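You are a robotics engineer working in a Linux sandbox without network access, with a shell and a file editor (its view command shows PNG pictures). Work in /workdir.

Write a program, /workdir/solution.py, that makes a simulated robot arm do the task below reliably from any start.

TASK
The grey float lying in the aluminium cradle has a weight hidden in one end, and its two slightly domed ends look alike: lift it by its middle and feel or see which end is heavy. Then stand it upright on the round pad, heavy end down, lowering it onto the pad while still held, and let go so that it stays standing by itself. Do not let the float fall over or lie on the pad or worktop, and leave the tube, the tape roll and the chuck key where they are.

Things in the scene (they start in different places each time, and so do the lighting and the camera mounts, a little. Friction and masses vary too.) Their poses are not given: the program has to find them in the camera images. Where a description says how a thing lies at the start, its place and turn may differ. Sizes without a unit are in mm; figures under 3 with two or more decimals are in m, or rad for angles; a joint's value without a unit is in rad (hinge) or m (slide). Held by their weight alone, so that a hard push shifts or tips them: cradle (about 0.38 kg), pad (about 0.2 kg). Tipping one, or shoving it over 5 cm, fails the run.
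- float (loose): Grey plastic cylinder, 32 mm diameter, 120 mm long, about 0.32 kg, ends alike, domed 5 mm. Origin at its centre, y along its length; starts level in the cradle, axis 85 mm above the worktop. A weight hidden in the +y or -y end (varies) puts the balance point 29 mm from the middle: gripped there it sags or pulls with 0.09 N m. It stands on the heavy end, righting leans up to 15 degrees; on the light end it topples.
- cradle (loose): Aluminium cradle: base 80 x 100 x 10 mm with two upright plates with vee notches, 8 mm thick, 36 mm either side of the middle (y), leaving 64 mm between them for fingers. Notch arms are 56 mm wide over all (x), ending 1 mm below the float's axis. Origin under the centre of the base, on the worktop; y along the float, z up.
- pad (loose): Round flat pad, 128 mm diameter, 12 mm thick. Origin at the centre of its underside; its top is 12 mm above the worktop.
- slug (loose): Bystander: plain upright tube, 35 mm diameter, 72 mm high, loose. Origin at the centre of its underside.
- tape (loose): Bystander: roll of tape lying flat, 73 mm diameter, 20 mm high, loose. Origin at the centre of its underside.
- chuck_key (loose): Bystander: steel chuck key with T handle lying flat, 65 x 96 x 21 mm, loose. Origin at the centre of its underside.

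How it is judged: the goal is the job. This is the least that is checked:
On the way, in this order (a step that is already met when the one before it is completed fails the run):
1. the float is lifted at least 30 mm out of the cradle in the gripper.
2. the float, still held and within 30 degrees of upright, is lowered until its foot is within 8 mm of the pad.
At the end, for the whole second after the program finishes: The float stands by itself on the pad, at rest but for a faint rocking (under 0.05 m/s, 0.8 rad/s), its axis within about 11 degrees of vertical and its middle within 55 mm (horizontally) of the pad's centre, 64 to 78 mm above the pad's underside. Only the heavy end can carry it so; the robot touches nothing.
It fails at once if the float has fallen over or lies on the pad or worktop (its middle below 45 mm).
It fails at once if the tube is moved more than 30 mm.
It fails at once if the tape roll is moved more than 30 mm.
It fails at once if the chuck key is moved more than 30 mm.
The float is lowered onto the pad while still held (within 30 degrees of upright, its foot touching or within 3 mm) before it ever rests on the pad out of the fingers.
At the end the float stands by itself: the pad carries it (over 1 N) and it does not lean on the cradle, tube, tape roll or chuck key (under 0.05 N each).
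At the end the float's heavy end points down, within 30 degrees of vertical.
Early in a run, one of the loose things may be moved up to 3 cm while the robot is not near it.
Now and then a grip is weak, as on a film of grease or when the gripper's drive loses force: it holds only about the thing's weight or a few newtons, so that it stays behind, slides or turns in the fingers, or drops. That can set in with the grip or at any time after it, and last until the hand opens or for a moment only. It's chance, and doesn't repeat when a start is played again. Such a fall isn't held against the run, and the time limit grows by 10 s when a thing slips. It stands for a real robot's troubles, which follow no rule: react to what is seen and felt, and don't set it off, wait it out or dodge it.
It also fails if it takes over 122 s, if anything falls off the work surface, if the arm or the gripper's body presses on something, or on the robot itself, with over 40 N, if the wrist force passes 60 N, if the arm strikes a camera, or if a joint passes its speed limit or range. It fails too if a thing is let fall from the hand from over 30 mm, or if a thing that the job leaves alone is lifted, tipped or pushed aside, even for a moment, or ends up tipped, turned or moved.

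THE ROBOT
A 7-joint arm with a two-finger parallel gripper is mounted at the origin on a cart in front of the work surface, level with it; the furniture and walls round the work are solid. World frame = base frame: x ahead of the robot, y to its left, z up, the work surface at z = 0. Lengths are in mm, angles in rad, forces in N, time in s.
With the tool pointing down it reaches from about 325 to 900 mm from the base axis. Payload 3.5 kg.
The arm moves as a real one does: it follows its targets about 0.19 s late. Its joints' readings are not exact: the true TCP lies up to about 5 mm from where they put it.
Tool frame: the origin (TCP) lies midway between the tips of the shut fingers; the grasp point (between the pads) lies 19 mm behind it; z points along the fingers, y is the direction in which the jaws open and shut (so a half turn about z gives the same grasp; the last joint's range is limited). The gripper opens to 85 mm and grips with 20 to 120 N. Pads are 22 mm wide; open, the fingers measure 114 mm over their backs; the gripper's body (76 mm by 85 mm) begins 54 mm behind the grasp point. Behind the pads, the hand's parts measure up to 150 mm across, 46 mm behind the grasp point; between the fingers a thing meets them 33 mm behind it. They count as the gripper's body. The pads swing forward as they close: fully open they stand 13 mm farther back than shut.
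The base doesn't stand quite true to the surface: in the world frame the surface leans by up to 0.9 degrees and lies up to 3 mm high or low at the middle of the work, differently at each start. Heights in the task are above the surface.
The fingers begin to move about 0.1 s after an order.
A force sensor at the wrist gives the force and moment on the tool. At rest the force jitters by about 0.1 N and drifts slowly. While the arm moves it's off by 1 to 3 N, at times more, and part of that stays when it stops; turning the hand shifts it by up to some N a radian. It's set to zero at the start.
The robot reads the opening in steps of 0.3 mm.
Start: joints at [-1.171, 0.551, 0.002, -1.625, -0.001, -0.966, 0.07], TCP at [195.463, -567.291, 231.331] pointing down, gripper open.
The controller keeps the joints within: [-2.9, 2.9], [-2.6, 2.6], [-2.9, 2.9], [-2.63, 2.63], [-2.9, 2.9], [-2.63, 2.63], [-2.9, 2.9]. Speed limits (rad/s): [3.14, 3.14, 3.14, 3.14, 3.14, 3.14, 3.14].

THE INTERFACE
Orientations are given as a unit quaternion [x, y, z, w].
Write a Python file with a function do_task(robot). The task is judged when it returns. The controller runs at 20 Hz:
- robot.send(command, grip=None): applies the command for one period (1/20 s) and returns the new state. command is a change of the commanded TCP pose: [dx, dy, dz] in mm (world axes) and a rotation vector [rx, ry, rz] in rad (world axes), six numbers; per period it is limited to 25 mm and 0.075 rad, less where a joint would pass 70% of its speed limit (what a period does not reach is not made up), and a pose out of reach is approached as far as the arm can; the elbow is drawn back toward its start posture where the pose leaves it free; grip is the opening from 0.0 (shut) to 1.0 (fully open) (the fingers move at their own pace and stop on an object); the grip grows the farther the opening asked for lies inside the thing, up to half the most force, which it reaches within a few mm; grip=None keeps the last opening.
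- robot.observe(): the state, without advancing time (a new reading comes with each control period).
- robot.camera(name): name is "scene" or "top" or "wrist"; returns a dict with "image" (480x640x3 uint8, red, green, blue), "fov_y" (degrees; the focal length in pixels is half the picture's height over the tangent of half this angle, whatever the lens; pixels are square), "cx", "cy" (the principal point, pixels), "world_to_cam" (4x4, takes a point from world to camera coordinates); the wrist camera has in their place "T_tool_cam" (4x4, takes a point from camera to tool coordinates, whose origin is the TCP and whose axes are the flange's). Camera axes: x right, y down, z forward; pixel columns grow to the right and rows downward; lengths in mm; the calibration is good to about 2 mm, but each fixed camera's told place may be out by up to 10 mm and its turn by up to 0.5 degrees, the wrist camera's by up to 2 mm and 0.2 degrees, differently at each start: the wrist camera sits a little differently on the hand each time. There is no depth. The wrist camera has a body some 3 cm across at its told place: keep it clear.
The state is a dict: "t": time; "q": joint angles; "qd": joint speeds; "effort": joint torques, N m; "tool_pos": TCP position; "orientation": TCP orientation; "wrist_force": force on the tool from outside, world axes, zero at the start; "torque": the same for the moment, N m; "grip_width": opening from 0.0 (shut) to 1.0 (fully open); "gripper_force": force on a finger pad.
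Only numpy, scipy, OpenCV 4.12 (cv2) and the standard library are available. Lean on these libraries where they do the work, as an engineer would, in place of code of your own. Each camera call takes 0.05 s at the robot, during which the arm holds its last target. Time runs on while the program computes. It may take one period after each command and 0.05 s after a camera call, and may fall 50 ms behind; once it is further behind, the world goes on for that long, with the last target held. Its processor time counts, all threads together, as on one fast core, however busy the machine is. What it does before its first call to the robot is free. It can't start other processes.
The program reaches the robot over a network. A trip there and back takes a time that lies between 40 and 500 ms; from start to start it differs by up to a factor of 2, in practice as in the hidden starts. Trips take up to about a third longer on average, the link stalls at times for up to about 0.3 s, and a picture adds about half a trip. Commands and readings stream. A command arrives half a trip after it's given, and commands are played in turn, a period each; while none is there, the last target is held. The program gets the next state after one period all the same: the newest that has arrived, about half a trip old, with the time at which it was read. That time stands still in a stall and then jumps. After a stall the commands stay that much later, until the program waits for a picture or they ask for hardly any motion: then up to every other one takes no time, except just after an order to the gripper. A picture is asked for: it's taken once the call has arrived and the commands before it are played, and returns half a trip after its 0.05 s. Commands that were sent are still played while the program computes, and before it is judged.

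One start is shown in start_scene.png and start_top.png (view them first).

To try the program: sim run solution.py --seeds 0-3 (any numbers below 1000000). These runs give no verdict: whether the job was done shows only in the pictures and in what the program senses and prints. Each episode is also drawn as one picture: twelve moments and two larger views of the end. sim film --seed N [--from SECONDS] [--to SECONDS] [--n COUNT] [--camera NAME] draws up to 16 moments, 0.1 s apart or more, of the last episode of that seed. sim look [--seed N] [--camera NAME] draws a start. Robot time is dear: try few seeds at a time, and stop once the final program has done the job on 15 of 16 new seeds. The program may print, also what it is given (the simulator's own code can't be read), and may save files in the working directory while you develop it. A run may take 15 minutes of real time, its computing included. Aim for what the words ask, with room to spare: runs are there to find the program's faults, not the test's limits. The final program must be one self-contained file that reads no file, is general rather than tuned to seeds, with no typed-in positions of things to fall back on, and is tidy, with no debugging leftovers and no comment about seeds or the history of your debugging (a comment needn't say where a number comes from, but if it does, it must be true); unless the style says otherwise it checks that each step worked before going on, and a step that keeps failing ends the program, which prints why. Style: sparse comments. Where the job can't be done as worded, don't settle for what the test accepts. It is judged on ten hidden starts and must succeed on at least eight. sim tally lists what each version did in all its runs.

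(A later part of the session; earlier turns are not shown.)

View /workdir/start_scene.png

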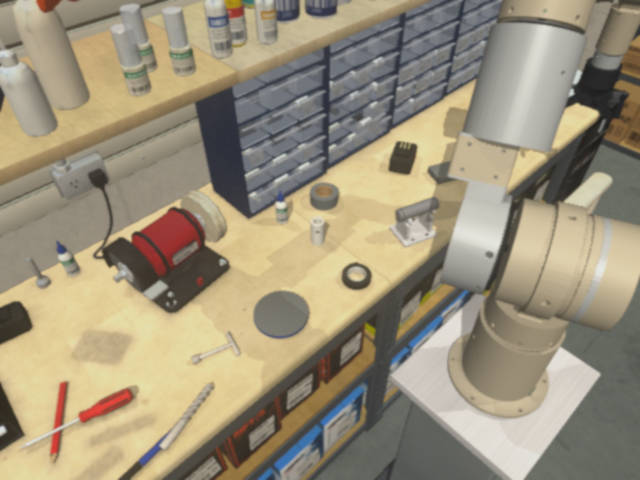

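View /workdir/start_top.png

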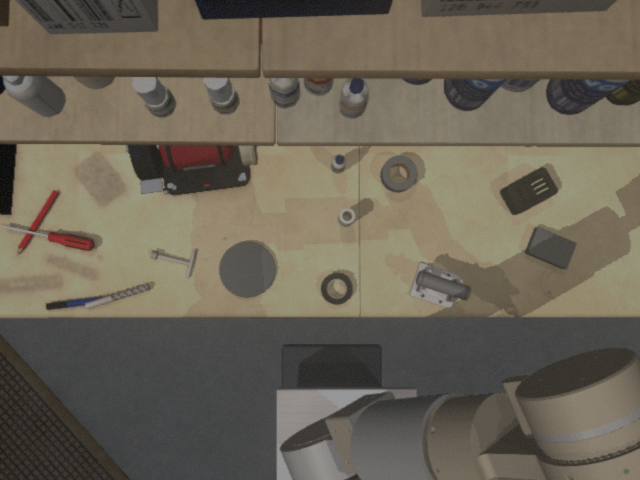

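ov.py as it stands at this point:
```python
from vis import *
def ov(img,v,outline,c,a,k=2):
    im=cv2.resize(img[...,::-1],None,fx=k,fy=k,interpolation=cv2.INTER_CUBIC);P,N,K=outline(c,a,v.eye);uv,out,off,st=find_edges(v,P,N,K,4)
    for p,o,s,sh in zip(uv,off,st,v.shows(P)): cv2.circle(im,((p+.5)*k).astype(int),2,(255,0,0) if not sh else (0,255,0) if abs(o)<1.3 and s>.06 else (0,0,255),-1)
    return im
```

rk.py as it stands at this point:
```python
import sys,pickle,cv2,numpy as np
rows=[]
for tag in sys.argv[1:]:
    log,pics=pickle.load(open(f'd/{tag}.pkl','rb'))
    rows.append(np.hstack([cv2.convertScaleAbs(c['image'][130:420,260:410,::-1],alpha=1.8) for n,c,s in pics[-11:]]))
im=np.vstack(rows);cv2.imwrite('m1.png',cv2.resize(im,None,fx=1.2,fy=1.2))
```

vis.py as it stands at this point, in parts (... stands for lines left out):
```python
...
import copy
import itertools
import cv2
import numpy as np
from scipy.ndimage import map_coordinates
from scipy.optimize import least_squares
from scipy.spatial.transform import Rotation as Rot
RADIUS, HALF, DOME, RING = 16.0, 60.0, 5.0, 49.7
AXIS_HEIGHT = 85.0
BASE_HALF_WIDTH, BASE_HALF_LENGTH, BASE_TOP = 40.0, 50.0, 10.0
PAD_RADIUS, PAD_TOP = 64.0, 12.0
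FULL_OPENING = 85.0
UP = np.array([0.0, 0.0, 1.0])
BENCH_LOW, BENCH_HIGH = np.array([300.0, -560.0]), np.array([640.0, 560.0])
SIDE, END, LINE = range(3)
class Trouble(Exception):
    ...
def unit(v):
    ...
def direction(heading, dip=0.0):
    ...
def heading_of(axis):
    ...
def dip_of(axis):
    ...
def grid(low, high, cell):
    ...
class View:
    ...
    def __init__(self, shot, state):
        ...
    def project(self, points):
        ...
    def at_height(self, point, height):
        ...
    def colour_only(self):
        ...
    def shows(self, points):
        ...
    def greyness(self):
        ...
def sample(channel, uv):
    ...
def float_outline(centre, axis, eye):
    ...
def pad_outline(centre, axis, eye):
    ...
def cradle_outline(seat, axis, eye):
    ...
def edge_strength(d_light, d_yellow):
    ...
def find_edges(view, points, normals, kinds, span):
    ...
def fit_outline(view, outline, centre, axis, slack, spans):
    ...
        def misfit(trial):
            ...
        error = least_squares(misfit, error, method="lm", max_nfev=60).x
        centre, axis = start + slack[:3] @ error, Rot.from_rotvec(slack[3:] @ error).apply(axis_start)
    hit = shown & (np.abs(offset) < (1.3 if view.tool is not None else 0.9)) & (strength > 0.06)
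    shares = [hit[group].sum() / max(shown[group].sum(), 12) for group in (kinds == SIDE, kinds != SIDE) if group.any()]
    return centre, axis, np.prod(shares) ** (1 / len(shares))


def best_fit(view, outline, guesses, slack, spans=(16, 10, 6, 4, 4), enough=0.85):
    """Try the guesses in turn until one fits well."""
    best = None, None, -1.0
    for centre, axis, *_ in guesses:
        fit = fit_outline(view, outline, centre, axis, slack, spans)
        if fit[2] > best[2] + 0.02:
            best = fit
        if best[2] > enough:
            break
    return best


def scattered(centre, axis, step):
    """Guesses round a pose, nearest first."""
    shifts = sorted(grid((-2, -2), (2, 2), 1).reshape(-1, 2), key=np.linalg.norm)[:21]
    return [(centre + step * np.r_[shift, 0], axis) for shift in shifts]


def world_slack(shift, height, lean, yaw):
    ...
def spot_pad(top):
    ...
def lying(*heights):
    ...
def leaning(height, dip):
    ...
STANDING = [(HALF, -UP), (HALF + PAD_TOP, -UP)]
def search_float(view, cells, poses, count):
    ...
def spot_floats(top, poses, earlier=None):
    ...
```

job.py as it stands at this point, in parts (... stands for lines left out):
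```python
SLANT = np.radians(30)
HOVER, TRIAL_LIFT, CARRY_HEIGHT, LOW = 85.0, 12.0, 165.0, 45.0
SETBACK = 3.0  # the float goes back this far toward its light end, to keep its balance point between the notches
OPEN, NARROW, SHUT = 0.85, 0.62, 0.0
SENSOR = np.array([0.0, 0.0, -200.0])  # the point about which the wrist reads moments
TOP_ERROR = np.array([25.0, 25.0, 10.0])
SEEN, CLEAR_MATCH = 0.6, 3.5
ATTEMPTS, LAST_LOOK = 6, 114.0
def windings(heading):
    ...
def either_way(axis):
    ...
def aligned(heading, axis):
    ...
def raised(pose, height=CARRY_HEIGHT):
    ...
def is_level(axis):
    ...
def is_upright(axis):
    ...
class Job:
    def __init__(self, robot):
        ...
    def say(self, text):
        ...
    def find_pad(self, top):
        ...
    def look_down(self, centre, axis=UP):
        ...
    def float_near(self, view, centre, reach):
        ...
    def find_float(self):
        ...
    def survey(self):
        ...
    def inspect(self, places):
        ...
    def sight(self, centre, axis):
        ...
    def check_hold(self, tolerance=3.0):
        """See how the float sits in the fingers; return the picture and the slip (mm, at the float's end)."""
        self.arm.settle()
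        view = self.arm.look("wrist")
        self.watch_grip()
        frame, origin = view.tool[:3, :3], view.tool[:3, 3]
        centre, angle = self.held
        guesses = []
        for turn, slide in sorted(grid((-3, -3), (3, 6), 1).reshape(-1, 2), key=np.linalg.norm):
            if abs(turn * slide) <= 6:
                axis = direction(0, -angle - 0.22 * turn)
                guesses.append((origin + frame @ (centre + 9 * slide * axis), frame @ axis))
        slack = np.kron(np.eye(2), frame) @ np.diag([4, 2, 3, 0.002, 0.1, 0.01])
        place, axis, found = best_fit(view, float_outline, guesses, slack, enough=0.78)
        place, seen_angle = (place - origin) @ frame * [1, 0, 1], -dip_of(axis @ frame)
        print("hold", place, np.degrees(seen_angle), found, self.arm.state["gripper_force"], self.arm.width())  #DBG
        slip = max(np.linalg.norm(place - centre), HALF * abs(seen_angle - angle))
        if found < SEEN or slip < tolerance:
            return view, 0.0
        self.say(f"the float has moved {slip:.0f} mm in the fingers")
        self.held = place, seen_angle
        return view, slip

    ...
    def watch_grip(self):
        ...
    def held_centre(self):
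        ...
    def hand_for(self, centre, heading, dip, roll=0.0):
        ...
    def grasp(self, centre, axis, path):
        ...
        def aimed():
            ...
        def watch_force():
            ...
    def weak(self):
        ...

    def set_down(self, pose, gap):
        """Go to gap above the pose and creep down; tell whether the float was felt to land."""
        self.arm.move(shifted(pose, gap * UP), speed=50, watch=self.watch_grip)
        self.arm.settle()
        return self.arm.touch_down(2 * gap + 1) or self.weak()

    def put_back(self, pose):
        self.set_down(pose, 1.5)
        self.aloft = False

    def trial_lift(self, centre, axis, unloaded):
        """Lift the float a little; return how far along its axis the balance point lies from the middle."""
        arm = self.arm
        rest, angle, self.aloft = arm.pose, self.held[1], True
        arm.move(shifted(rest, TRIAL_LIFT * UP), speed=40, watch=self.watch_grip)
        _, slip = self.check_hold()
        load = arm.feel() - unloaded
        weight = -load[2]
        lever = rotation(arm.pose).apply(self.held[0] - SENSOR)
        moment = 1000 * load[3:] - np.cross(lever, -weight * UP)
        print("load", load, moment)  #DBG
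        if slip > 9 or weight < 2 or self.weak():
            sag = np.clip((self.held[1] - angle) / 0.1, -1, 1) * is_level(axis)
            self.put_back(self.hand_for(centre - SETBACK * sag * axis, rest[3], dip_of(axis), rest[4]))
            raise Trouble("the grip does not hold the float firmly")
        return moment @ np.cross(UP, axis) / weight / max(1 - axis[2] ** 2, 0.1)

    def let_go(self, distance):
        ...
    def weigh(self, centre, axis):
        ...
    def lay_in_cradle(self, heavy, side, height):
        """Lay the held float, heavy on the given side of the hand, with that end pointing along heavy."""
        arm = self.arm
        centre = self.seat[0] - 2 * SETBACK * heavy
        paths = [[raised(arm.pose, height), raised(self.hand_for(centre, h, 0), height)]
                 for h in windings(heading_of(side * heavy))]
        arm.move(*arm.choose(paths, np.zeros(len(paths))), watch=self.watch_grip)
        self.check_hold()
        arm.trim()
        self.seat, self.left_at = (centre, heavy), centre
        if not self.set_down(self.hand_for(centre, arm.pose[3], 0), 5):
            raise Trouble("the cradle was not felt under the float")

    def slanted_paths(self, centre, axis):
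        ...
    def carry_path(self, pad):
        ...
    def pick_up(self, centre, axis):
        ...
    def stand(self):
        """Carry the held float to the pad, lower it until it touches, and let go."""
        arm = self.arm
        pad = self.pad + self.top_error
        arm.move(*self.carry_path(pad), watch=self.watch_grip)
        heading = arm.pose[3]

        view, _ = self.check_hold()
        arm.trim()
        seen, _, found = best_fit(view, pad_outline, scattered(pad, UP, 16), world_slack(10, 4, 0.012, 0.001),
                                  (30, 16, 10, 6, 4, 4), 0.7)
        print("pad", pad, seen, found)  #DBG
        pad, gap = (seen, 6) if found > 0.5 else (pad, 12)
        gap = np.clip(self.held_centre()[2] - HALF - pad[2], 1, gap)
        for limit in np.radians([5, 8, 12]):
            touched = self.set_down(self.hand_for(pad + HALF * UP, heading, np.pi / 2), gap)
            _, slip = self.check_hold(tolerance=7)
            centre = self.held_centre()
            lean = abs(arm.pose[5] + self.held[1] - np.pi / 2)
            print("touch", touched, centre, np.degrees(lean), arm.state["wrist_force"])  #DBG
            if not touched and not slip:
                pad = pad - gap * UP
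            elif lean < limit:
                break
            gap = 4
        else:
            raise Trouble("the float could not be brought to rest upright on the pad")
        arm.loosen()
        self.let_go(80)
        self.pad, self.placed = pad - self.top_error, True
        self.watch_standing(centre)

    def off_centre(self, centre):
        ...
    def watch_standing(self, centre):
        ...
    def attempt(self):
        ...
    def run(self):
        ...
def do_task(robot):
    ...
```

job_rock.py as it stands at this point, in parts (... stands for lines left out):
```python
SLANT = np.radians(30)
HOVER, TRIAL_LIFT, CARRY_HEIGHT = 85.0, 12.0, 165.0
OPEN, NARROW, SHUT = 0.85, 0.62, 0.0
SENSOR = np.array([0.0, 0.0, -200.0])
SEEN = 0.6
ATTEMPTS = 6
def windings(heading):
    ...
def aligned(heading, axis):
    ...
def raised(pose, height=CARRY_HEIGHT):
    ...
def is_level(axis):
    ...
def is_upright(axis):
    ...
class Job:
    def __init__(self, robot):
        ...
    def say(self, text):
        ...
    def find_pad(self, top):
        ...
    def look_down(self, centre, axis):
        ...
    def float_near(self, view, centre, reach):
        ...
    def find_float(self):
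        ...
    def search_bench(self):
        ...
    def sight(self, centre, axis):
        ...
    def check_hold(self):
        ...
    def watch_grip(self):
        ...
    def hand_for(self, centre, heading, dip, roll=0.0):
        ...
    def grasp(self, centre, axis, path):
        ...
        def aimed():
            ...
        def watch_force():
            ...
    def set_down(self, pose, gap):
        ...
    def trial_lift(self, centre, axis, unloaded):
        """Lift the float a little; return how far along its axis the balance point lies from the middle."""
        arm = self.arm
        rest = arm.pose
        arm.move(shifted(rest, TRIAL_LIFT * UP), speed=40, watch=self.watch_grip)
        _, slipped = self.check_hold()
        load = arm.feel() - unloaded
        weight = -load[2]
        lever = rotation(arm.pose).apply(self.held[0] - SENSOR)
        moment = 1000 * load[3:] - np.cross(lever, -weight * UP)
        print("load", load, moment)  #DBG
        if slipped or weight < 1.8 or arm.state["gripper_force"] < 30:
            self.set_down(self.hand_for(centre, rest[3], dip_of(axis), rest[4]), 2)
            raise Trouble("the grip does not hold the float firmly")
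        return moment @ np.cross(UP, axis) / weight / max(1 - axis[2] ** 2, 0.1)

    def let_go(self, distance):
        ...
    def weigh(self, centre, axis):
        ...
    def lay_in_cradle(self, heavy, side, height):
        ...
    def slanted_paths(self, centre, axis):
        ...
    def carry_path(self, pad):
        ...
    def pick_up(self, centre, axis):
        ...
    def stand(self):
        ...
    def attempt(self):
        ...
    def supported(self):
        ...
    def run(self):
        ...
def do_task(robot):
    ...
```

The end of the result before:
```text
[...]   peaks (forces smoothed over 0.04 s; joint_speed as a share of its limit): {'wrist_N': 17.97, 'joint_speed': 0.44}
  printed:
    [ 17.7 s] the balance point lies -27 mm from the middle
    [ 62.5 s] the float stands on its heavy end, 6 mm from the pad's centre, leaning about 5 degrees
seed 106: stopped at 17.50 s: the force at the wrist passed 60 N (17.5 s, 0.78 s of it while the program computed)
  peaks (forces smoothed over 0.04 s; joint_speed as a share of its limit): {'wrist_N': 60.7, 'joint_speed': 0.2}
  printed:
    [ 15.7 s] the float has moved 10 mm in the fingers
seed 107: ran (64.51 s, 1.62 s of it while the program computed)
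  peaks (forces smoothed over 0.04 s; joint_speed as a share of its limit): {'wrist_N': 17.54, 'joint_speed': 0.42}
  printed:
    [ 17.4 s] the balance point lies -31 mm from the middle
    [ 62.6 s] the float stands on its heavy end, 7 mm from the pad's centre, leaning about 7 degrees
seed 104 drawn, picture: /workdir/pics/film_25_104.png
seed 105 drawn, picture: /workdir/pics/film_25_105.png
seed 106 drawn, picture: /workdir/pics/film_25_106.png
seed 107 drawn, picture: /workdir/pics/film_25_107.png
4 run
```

```bash
cd /workdir; sim film --seed 106 --from 12.5 --to 17.5 --n 16 --camera wrist; sim film --seed 106 --from 12.5 --to 17.5 --n 16 --camera scene
```

View /workdir/pics/part_9_106.png

View /workdir/pics/film_25_106.png

```text
picture: /workdir/pics/part_9_106.png
picture: /workdir/pics/part_10_106.png
```

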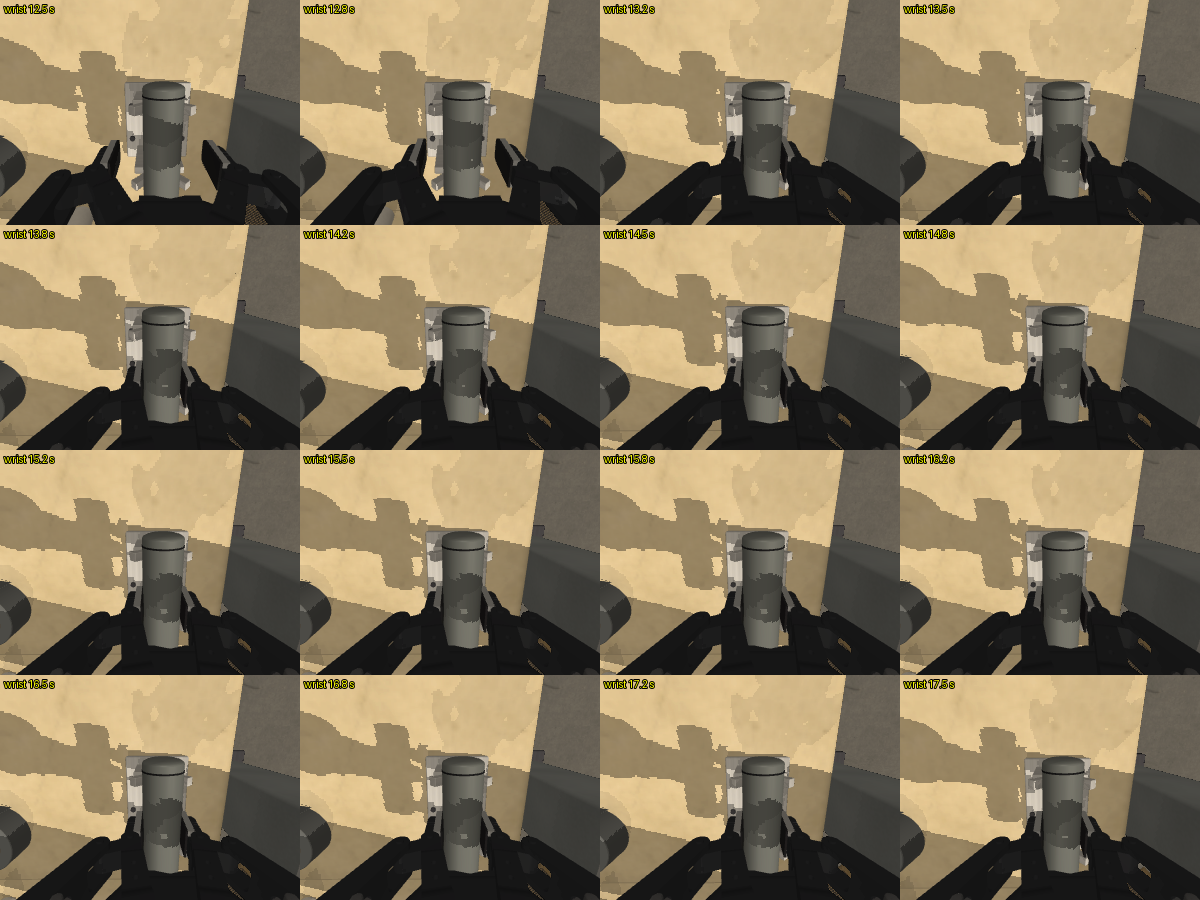

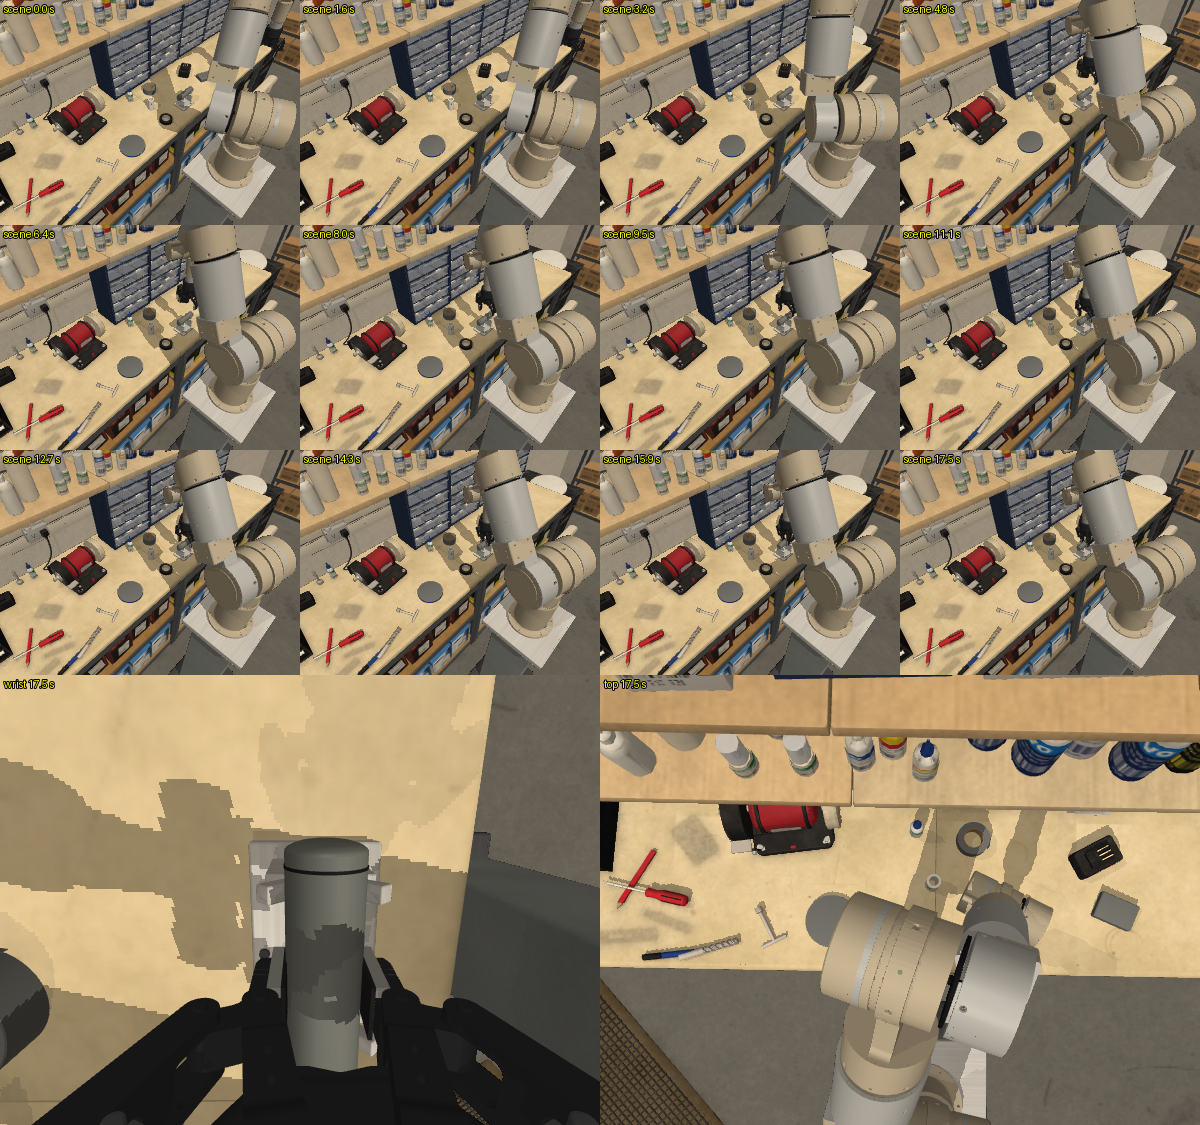

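```bash
cd /workdir; (cat vis.py arm.py job.py; printf '\n\ndef _stop(self, pose): raise RuntimeError("stop")\nJob.put_back = _stop\n'; cat hook.py) > inj.py; sim run inj.py --seeds 106 | grep -v -e File -e '^      '
```

```text
seed 106: ran (17.77 s, 0.67 s of it while the program computed)
  peaks (forces smoothed over 0.04 s; joint_speed as a share of its limit): {'wrist_N': 6.24, 'joint_speed': 0.2}
  printed:
    candidate [ 411.342 -185.282   84.783] [0.    1.    0.003]
    rooms [0.471 0.581] 1
    near [ 413.594 -183.801   81.08 ] [0.004 1.    0.002] 0.9379959005900876
    rooms [0.465 0.529] 1
    sight [ 413.915 -183.884   81.332] [-0.005 -1.    -0.004] 0.9660917830792959
    sight [ 413.567 -184.143   81.297] [-0.006 -1.    -0.001] 0.9411239481143202
    held (array([  0.186,   0.   , -15.765]), np.float64(0.0012959981959007403))
    rooms [0.06  0.44  0.482 0.357 0.01 ] 2
    rooms [-0.295  0.11   0.427  0.099 -0.209] 2
    hold [  0.004  -0.    -15.422] -0.5495241617242463 1.0 59.478633999824524 30.0983606557377
    load [-0.054  0.119 -3.507 -0.1   -0.005  0.005] [-100.526   -5.464    4.693]
    [ 15.9 s] the balance point lies -29 mm from the middle
    Traceback (most recent call last):
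    RuntimeError: stop
    
    log 44257
seed 106 drawn, picture: /workdir/pics/film_26_106.png
1 run
```

```bash
cd /workdir; cat > t12.py <<'E'
import sys
exec('\n'.join(l for l in (open('vis.py').read()+open('arm.py').read()+open('job.py').read()).split('\n') if '#DBG' not in l))
import pickle
np.set_printoptions(precision=1,suppress=True,linewidth=190)
rng=np.random.default_rng(0)
class A:
    def settle(s):pass
    def width(s):return 30
    def look(s,n):return s.v
j=Job.__new__(Job);j.arm=A();j.say=lambda t:None
N=int(sys.argv[1])
for tag in sys.argv[2:]:
    log,pics=pickle.load(open(f'd/{tag}.pkl','rb'));ref=None
    for k,(n,c,s) in enumerate(pics):
        if n!='wrist' or not .3<s['grip_width']<.4: continue
        v=View(c,s);F,o=v.tool[:3,:3],v.tool[:3,3];b=0 if F[2,2]<-.98 else .53;z=-8 if tag=='82508' and 60<s['t']<75 else -16;out=[]
        for i in range(N):
            c2=dict(c,image=(c['image']+rng.normal(0,3,c['image'].shape)).clip(0,255).astype(np.uint8));j.arm.v=View(c2,s)
            j.held=(np.array([rng.normal(0,.4),0,z+rng.normal(0,.7)]),b+rng.normal(0,.01));out.append(j.check_hold()[1])
        print(tag,k,round(s['t']),np.array(out))
E
export OMP_NUM_THREADS=1; python3 t12.py 60 44257 > a0 & python3 t12.py 12 88049 57227 318224 > a1 & python3 t12.py 12 61538 80946 94898 > a2 & python3 t12.py 12 82508 75079 > a3; wait; cat a?
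```

```text
44257 4 16 [ 0.   0.   0.   0.   9.8  9.   9.7 10.8  9.4  0.  10.2  0.   0.   0.   0.   0.  10.2  0.  10.3  0.   9.1  9.8  0.   0.   0.   9.6 10.   0.   9.4  9.8  0.   9.9  9.4  9.4 10.3  9.1  0.
  9.3  0.   0.   0.   0.   9.3  0.   9.4  8.1  0.   9.4  9.4  9.4  0.   8.8 10.5  0.   9.3  9.9  9.3 10.2  9.   0. ]
88049 4 14 [4.4 3.6 4.6 4.9 4.1 4.4 5.3 4.9 5.2 5.3 4.5 4.4]
88049 8 30 [0.  0.  0.  0.  0.  0.  0.  3.3 0.  0.  0.  0. ]
88049 9 38 [4.1 4.8 4.3 4.4 5.1 4.8 5.4 4.9 5.1 5.1 4.3 5.1]
88049 10 45 [4.7 4.4 4.8 4.1 3.7 5.5 4.9 4.5 4.7 5.8 4.1 4.7]
57227 4 16 [0. 0. 0. 0. 0. 0. 0. 0. 0. 0. 0. 0.]
57227 8 32 [0. 0. 0. 0. 0. 0. 0. 0. 0. 0. 0. 0.]
57227 15 69 [4.  0.  4.2 3.5 0.  3.  4.3 3.9 4.3 3.  4.3 0. ]
57227 16 73 [4.2 0.  4.1 4.1 4.5 3.1 3.9 5.1 4.1 4.6 4.7 4.2]
57227 17 80 [7.1 3.5 3.3 3.9 3.3 5.8 5.8 7.4 3.8 6.6 0.  0. ]
318224 4 17 [0. 0. 0. 0. 0. 0. 0. 0. 0. 0. 0. 0.]
318224 8 34 [0. 0. 0. 0. 0. 0. 0. 0. 0. 0. 0. 0.]
318224 9 41 [0. 0. 0. 0. 0. 0. 0. 0. 0. 0. 0. 0.]
318224 10 48 [0. 0. 0. 0. 0. 0. 0. 0. 0. 0. 0. 0.]
61538 4 16 [0. 0. 0. 0. 0. 0. 0. 0. 0. 0. 0. 0.]
61538 8 36 [0. 0. 0. 0. 0. 0. 0. 0. 0. 0. 0. 0.]
61538 14 75 [0.  0.  0.  0.  0.  0.  3.4 3.  3.4 0.  0.  0. ]
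61538 20 110 [10.9  8.8 10.8  9.9  9.7 11.8 11.1 10.  10.6 11.1 10.2 10.8]
61538 21 117 [11.1 11.  11.5 11.2 10.  10.2 10.8 10.  11.  10.4 11.6 10.5]
80946 4 16 [0. 0. 0. 0. 0. 0. 0. 0. 0. 0. 0. 0.]
80946 8 36 [8.6 7.  8.9 8.  7.1 7.5 8.8 8.4 8.8 7.5 8.8 7.5]
80946 12 55 [0. 0. 0. 0. 0. 0. 0. 0. 0. 0. 0. 0.]
80946 13 63 [0. 0. 0. 0. 0. 0. 0. 0. 0. 0. 0. 0.]
80946 14 69 [0.  0.  0.  0.  3.1 0.  0.  0.  0.  0.  0.  0. ]
94898 4 14 [0. 0. 0. 0. 0. 0. 0. 0. 0. 0. 0. 0.]
94898 5 20 [0. 0. 0. 0. 0. 0. 0. 0. 0. 0. 0. 0.]
94898 9 37 [0. 0. 0. 0. 0. 0. 0. 0. 0. 0. 0. 0.]
94898 10 42 [0. 0. 0. 0. 0. 0. 0. 0. 0. 0. 0. 0.]
94898 11 49 [3.  0.  0.  3.2 3.2 0.  0.  0.  0.  0.  0.  0. ]
82508 4 16 [0. 0. 0. 0. 0. 0. 0. 0. 0. 0. 0. 0.]
82508 8 33 [0. 0. 0. 0. 0. 0. 0. 0. 0. 0. 0. 0.]
82508 14 66 [0. 0. 0. 0. 0. 0. 0. 0. 0. 0. 0. 0.]
82508 15 70 [0. 0. 0. 0. 0. 0. 0. 0. 0. 0. 0. 0.]
82508 19 90 [0. 0. 0. 0. 0. 0. 0. 0. 0. 0. 0. 0.]
82508 20 98 [0.  0.  0.  3.6 3.2 0.  0.  3.1 0.  3.1 3.6 3.5]
82508 21 105 [0.  0.  0.  0.  0.  0.  0.  0.  0.  0.  3.1 0. ]
75079 4 16 [11.7 10.3 11.9 12.  12.2 10.7 11.4 12.7 11.7 12.2 12.3 11.6]
75079 8 34 [0. 0. 0. 0. 0. 0. 0. 0. 0. 0. 0. 0.]
75079 9 40 [0. 0. 0. 0. 0. 0. 0. 0. 0. 0. 0. 0.]
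75079 13 59 [0. 0. 0. 0. 0. 0. 0. 0. 0. 0. 0. 0.]
75079 14 66 [0.  0.  0.  0.  0.  0.  0.  0.  0.  3.9 0.  0. ]
75079 15 73 [0.  0.  0.  0.  0.  0.  0.  0.  0.  3.2 3.1 0. ]
```

```bash
cd /workdir; cat > t13.py <<'E'
from ov import *
import pickle
np.set_printoptions(precision=1,suppress=True,linewidth=190)
rng=np.random.default_rng(1)
log,pics=pickle.load(open('d/44257.pkl','rb'));n,c,s=pics[4];bad=None
for i in range(10):
    v=View(dict(c,image=(c['image']+rng.normal(0,3,c['image'].shape)).clip(0,255).astype(np.uint8)),s);F,o=v.tool[:3,:3],v.tool[:3,3];r=[]
    for sp in ((16,10,6,4,4),(5,4,4,4)):
        p,a,f=fit_outline(v,float_outline,o+F@[0,0,-16],F[:,0],np.kron(np.eye(2),F)@np.diag([4,2,3,.002,.1,.01]),sp);r.append(((p-o)@F,round(-np.degrees(dip_of(a@F)),1),round(f,2)))
        if abs(r[-1][1])>5: bad=p,a
        else: good=p,a
    print(r)
cv2.imwrite('m1.png',np.hstack([ov(c['image'],v,float_outline,*x,k=3)[420:1300,750:1350] for x in (bad,good)]))
E
python3 t13.py
```

View /workdir/m1.png

```text
[(array([  1.4,   0.6, -25.6]), np.float64(1.6), np.float64(0.8)), (array([ -0. ,  -0. , -15.4]), np.float64(-0.5), np.float64(1.0))]
[(array([  1.4,   0.6, -25.8]), np.float64(1.7), np.float64(0.81)), (array([  0. ,  -0. , -15.6]), np.float64(-0.4), np.float64(1.0))]
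[(array([  0. ,  -0.1, -15.5]), np.float64(-0.5), np.float64(0.98)), (array([  0. ,  -0.1, -15.5]), np.float64(-0.5), np.float64(0.98))]
[(array([  1.4,   0.7, -25.4]), np.float64(1.5), np.float64(0.84)), (array([ -0. ,  -0. , -15.3]), np.float64(-0.6), np.float64(0.98))]
[(array([  1.4,   0.5, -25.5]), np.float64(1.6), np.float64(0.8)), (array([ -0. ,  -0. , -15.4]), np.float64(-0.5), np.float64(1.0))]
[(array([  0. ,  -0. , -15.3]), np.float64(-0.7), np.float64(1.0)), (array([  0. ,  -0. , -15.3]), np.float64(-0.7), np.float64(1.0))]
[(array([ -0. ,  -0. , -15.4]), np.float64(-0.5), np.float64(1.0)), (array([ -0. ,  -0. , -15.4]), np.float64(-0.5), np.float64(1.0))]
[(array([  1.4,   0.5, -25.7]), np.float64(1.7), np.float64(0.78)), (array([  0. ,  -0. , -15.4]), np.float64(-0.6), np.float64(1.0))]
[(array([  1.4,   0.6, -25.9]), np.float64(1.9), np.float64(0.78)), (array([ -0. ,  -0. , -15.4]), np.float64(-0.5), np.float64(0.98))]
[(array([  1.4,   0.5, -25.9]), np.float64(1.8), np.float64(0.78)), (array([  0. ,  -0. , -15.4]), np.float64(-0.6), np.float64(1.0))]
Traceback (most recent call last):
  File "/workdir/t13.py", line 13, in <module>
    cv2.imwrite('m1.png',np.hstack([ov(c['image'],v,float_outline,*x,k=3)[420:1300,750:1350] for x in (bad,good)]))
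                                    ~~^^^^^^^^^^^^^^^^^^^^^^^^^^^^^^^^^^^
TypeError: Value after * must be an iterable, not NoneType
```

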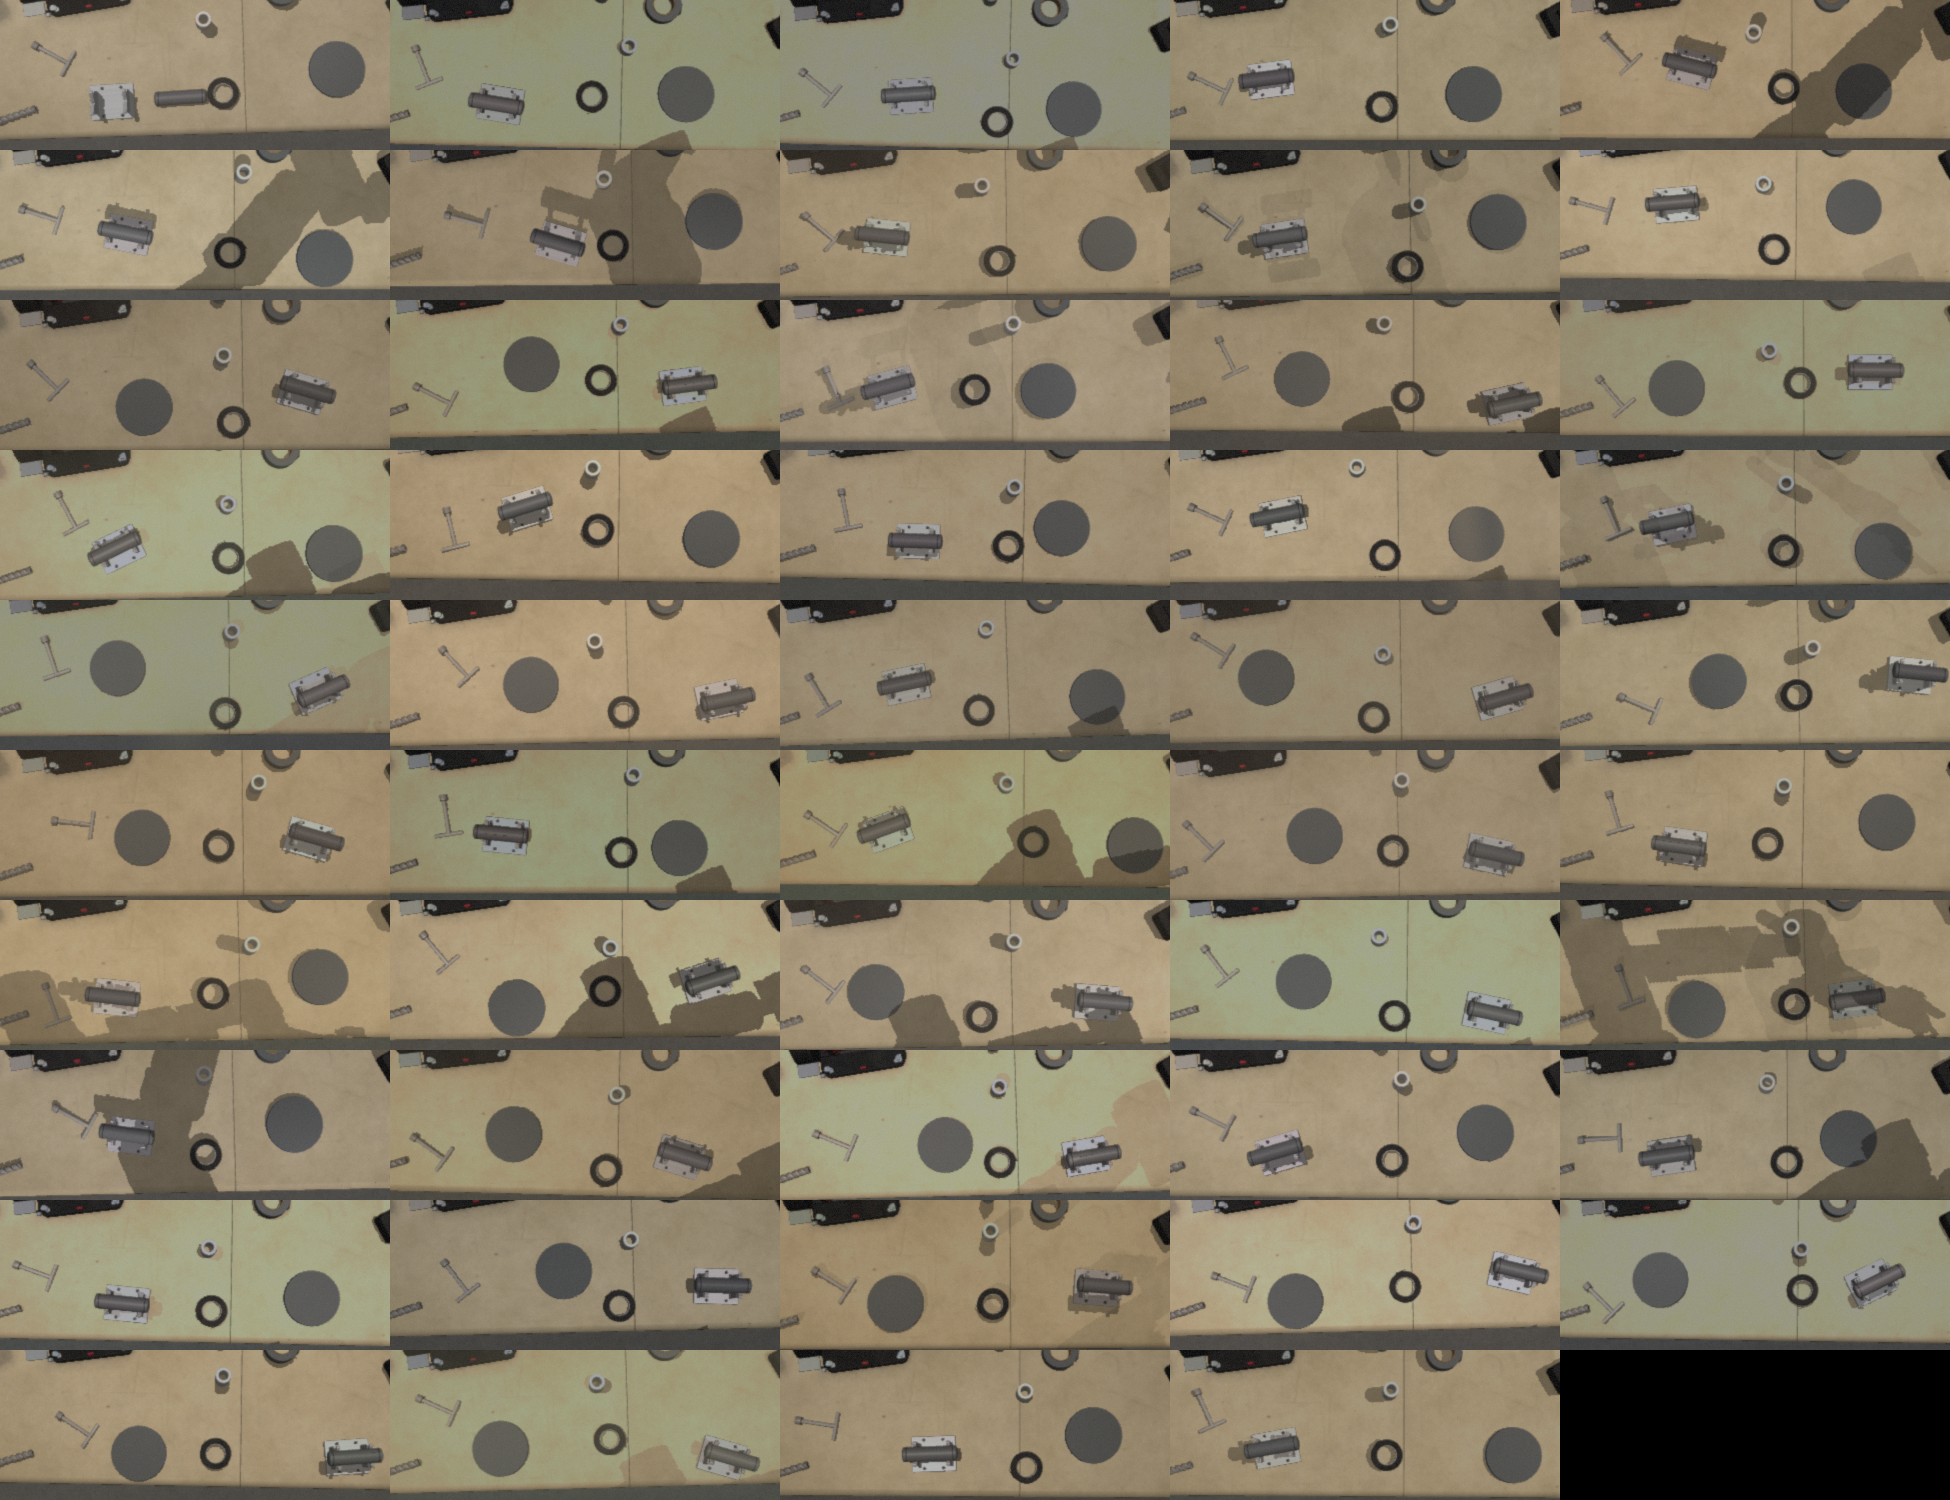

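```bash
cd /workdir; python3 - <<'E'
s=open('vis.py').read()
a=s.index('    """Try the guesses in turn');b=s.index("def scattered")
s=s[:a]+'''    """Try the guesses in turn, with a narrow search and a wide one, until one fits well."""
    best = None, None, -1.0
    for count, (guess, search) in enumerate(itertools.product(guesses, ((5, 4, 4, 4), spans))):
        fit = fit_outline(view, outline, *guess[:2], slack, search)
        if fit[2] > best[2] + 0.05:
            best = fit
        if best[2] > max(0.93 - 0.02 * count, enough):
            break
    return best


'''+s[b:]
s=s.replace("enough=0.85):","enough=0.8):")
open('vis.py','w').write(s)
s=open('job.py').read()
s=s.replace("touch_down(2 * gap + 1)","touch_down(gap + 7)")
s=s.replace('''    def put_back(self, pose):
        self.set_down(pose, 1.5)''','''    def put_back(self, pose, gap=2.0):
        self.set_down(pose, gap)''')
s=s.replace('''        if slip > 9 or weight < 2 or self.weak():
''','''        felt = weight < 2 or self.weak()
        if felt or slip > 9:
''').replace("dip_of(axis), rest[4]))","dip_of(axis), rest[4]),\n                          2 if felt else 2 + min(slip, 12))")
s=s.replace('''        self.check_hold()
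        arm.trim()
        self.seat''','''        _, slip = self.check_hold()
        arm.trim()
        self.seat''').replace("arm.pose[3], 0), 5):","arm.pose[3], 0), 5 + min(slip, 8)):")
s=s.replace("        view, _ = self.check_hold()\n","        view, slip = self.check_hold()\n").replace("- pad[2], 1, gap)","- pad[2], 1, gap + min(slip, 8))")
s=s.replace("guesses, slack, enough=0.78)","guesses, slack, enough=0.75)")
open('job.py','w').write(s)
E
cat > t14.py <<'E'
import sys
exec('\n'.join(l for l in (open('vis.py').read()+open('arm.py').read()+open('job.py').read()).split('\n') if '#DBG' not in l))
import pickle,time
np.set_printoptions(precision=1,suppress=True,linewidth=190)
rng=np.random.default_rng(0)
class A:
    def settle(s):pass
    def look(s,n):return s.v
j=Job.__new__(Job);j.arm=A()
def noisy(c,s): return View(dict(c,image=(c['image']+rng.normal(0,3,c['image'].shape)).clip(0,255).astype(np.uint8)),s)
for tag in sys.argv[1:]:
    log,pics=pickle.load(open(f'd/{tag}.pkl','rb'));v=View(*pics[1][1:]);c0,a0=Job.float_near(None,v,v.tool[:3,3],56)
    print(tag,'near',np.array([np.linalg.norm(Job.float_near(None,noisy(*pics[1][1:]),c0+rng.normal(0,12,3),56)[0]-c0) for i in range(6)]))
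    for k,(n,c,s) in enumerate(pics):
        if n!='wrist' or k<2: continue
        v=View(c,s)
        if s['grip_width']>.8 and np.linalg.norm(v.tool[:3,3]-c0)<50:
            out=[];t=time.time()
            for i in range(12):
                j.arm.v=noisy(c,s);out.append(j.sight(c0+rng.normal(0,1.5,3),a0)[0]-c0)
            print(tag,k,'sight mean',np.mean(out,0),'range',np.ptp(out,axis=0),'%.2f'%((time.time()-t)/12))
        if .3<s['grip_width']<.4 and v.tool[2,2]>-.62 and v.tool[2,3]>80 and not (tag=='57227' and k<12):
            g=np.r_[(v.tool[:3,3]+v.tool[:3,:3]@GRIP_POINT)[:2],10];t=time.time()
            o=[best_fit(noisy(c,s),pad_outline,scattered(g+rng.uniform(-1,1,3)*[28,28,7],UP,16),world_slack(10,4,.012,.001),(30,16,10,6,4,4),.7) for i in range(10)]
            print(tag,k,'pad mean',np.mean([x[0]-g for x in o],0),'range',np.ptp([x[0] for x in o],axis=0),'found %.2f'%min(x[2] for x in o),'%.2f'%((time.time()-t)/10))
E
export OMP_NUM_THREADS=1; (python3 t12.py 60 44257; python3 t14.py 44257 318224 94898) > a0 & (python3 t12.py 12 88049 57227 318224;python3 t14.py 88049 57227) > a1 & (python3 t12.py 12 61538 80946 94898;python3 t14.py 61538 80946) > a2 & (python3 t12.py 12 82508 75079;python3 t14.py 82508 75079) > a3; wait; cat a? | grep -v '\[0\. 0\. 0\. 0\. 0\. 0\. 0\. 0\. 0\. 0\. 0\. 0\.\]'
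```

```text
44257 4 16 [0. 0. 0. 0. 0. 0. 0. 0. 0. 0. 0. 0. 0. 0. 0. 0. 0. 0. 0. 0. 0. 0. 0. 0. 0. 0. 0. 0. 0. 0. 0. 0. 0. 0. 0. 0. 0. 0. 0. 0. 0. 0. 0. 0. 0. 0. 0. 0. 0. 0. 0. 0. 0. 0. 0. 0. 0. 0. 0. 0.]
44257 near [0.  0.  0.1 0.1 0.  0.3]
44257 2 sight mean [ 0.3 -0.1  0.2] range [0.  0.1 0.1] 0.07
44257 3 sight mean [-0.  -0.3  0.1] range [0.1 0.  0.2] 0.09
318224 near [0.  0.  0.  0.  0.1 0. ]
318224 2 sight mean [ 0.  -0.3  0.1] range [0.  0.1 0.1] 0.07
318224 3 sight mean [-0.  -0.3  0.2] range [0.1 0.1 0.2] 0.07
318224 6 sight mean [-0.5 -0.5 -1. ] range [0. 0. 0.] 0.07
318224 7 sight mean [-0.6 -0.9 -1.5] range [0.  0.1 0.2] 0.08
318224 9 pad mean [-2.7  0.8 -2.2] range [0.2 0.1 0.2] found 0.96 0.56
94898 near [0.1 0.  0.  0.1 0.  0.1]
94898 2 sight mean [-0.1 -0.2 -0. ] range [0.1 0.1 0.2] 0.06
94898 3 sight mean [ 0.2 -0.2 -0.1] range [0.1 0.  0.3] 0.10
94898 7 sight mean [ 1.6 -4.3 -0.7] range [0.  0.  0.1] 0.09
94898 8 sight mean [ 1.5 -4.5 -0.3] range [0.1 0.1 0.3] 0.10
94898 10 pad mean [ 1.4  0.  -2. ] range [0.2 0.2 0.5] found 0.96 0.22
88049 4 14 [4.4 3.6 4.7 4.9 4.1 4.4 5.3 4.9 5.2 5.3 4.5 4.5]
88049 8 30 [0.  0.  0.  0.  0.  0.  0.  3.3 0.  0.  0.  0. ]
88049 9 38 [4.1 4.9 4.3 4.4 5.1 4.7 5.4 5.  5.1 5.  4.3 5.1]
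88049 10 45 [4.7 4.3 4.8 4.1 3.7 5.5 4.9 4.6 4.9 5.7 4.1 4.6]
57227 15 69 [4.  0.  4.2 3.1 0.  0.  3.9 3.9 3.9 3.  4.3 0. ]
57227 16 73 [3.7 0.  4.1 4.1 4.5 3.1 3.9 5.1 3.6 4.6 4.2 4.2]
57227 17 80 [7.1 3.5 3.3 4.4 3.3 4.6 4.9 7.4 3.8 4.2 3.8 0. ]
88049 near [0.1 0.  0.  0.  0.  0. ]
88049 2 sight mean [-0.1 -0.1  0.5] range [0.1 0.1 0.1] 0.06
88049 3 sight mean [-0.3 -0.2  0.7] range [0.  0.1 0.4] 0.07
88049 6 sight mean [-0.4 -0.5  1.3] range [0.  0.  0.1] 0.06
88049 7 sight mean [-0.4 -0.4  1.4] range [0.1 0.1 0.3] 0.06
88049 9 pad mean [-1.5  4.1 -1.5] range [0.2 0.5 0.6] found 0.89 0.55
57227 near [0.  0.1 0.1 0.1 0.1 0. ]
57227 2 sight mean [-0.2 -0.4  0.3] range [0.  0.  0.1] 0.07
57227 3 sight mean [-0.3 -0.7  0.3] range [0.  0.  0.2] 0.08
57227 6 sight mean [-0.5  0.2 -0. ] range [0.  0.  0.1] 0.07
57227 7 sight mean [-0.6  0.1 -0.3] range [0.1 0.  0.1] 0.07
57227 16 pad mean [-4.9 -0.2  2.3] range [0.9 7.  2.1] found 0.75 0.45
61538 14 75 [0.  0.  0.  0.  0.  0.  3.4 3.  3.3 0.  0.  0. ]
61538 20 110 [11.   9.2 10.7  9.9  9.7 11.8 11.1 10.  10.6 11.1  9.3 10.8]
61538 21 117 [11.2 10.9 11.4 11.5 10.3 10.2 10.9 10.  11.  10.4 11.6 10.4]
80946 8 36 [8.6 7.  8.9 8.  7.2 7.5 8.8 8.4 8.9 7.5 8.9 7.5]
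80946 14 69 [0.  0.  0.  0.  3.1 0.  0.  0.  0.  0.  0.  0. ]
94898 11 49 [0.  3.  0.  3.2 3.2 0.  0.  0.  0.  0.  0.  0. ]
61538 near [0.  0.1 0.1 0.1 0.1 0. ]
61538 2 sight mean [-0.1 -0.2  0.4] range [0.1 0.1 0.2] 0.08
61538 3 sight mean [-0.3 -0.4  0.4] range [0.  0.1 0.2] 0.08
61538 6 sight mean [-1.4 -1.2  0.4] range [0.  0.  0.1] 0.08
61538 7 sight mean [-1.5 -1.1 -0.1] range [0.1 0.1 0.4] 0.08
80946 near [0.1 0.  0.1 0.  0.1 0. ]
80946 2 sight mean [ 0.3 -0.1  0.7] range [0.  0.  0.1] 0.07
80946 3 sight mean [ 0.3 -0.3  0.6] range [0.  0.  0.4] 0.08
80946 6 sight mean [-0.3 -2.6  0.7] range [0.  0.  0.1] 0.08
80946 7 sight mean [-0.4 -2.6 -0.1] range [0.  0.1 0.2] 0.08
80946 10 sight mean [-1.5 -2.   0.5] range [0.  0.  0.1] 0.08
80946 11 sight mean [-1.7 -1.9 -0.1] range [0.  0.1 0.3] 0.09
80946 13 pad mean [ 0.8 -2.6  0.5] range [0.3 0.5 0.6] found 0.81 0.47
82508 20 98 [0.  0.  0.  3.6 3.2 0.  0.  3.1 0.  3.2 3.6 3.5]
82508 21 105 [0.  0.  0.  0.  0.  0.  0.  0.  0.  0.  3.1 0. ]
75079 4 16 [11.7 10.2 11.9 11.9 12.1 10.6 11.4 12.7 11.7 12.2 12.3 11.6]
75079 14 66 [0.  0.  0.  0.  0.  0.  0.  0.  0.  3.9 0.  0. ]
75079 15 73 [0.  0.  0.  0.  0.  0.  0.  0.  0.  3.3 3.1 0. ]
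82508 near [0.1 0.2 0.1 0.  0.2 0. ]
82508 2 sight mean [-0.4 -0.1 -0.2] range [0.  0.1 0.1] 0.07
82508 3 sight mean [-0.6 -0.  -0.5] range [0.1 0.1 0.4] 0.09
82508 6 sight mean [ 0.4  0.3 -0.3] range [0.1 0.  0.2] 0.45
82508 7 sight mean [-0.7 -0.2  0.4] range [0.3 0.3 0.9] 0.22
82508 17 sight mean [ 2.8  6.1 -0.3] range [0.1 0.  0.1] 0.44
82508 18 sight mean [2.5 6.1 0.2] range [0.2 0.2 0.7] 0.86
82508 20 pad mean [ 3.  -0.2 -3.5] range [0.2 0.2 0.1] found 0.98 0.57
75079 near [0.1 0.  0.  0.1 0.  0.1]
75079 2 sight mean [-0.2 -0.2  0.4] range [0.  0.1 0.1] 0.07
75079 3 sight mean [-0.3 -0.3  0.5] range [0.  0.  0.1] 0.08
75079 6 sight mean [ 1.4 -0.5  0.6] range [0.  0.1 0.2] 0.07
75079 7 sight mean [ 1.4 -0.4  0.5] range [0.  0.1 0.3] 0.18
75079 11 sight mean [-1.4 -2.8  0.2] range [0.  0.  0.1] 0.08
75079 12 sight mean [-1.4 -2.8 -0.4] range [0.  0.1 0.2] 0.09
75079 14 pad mean [-0.9  0.3  0.7] range [2.9 8.2 3.7] found 0.81 0.52
```

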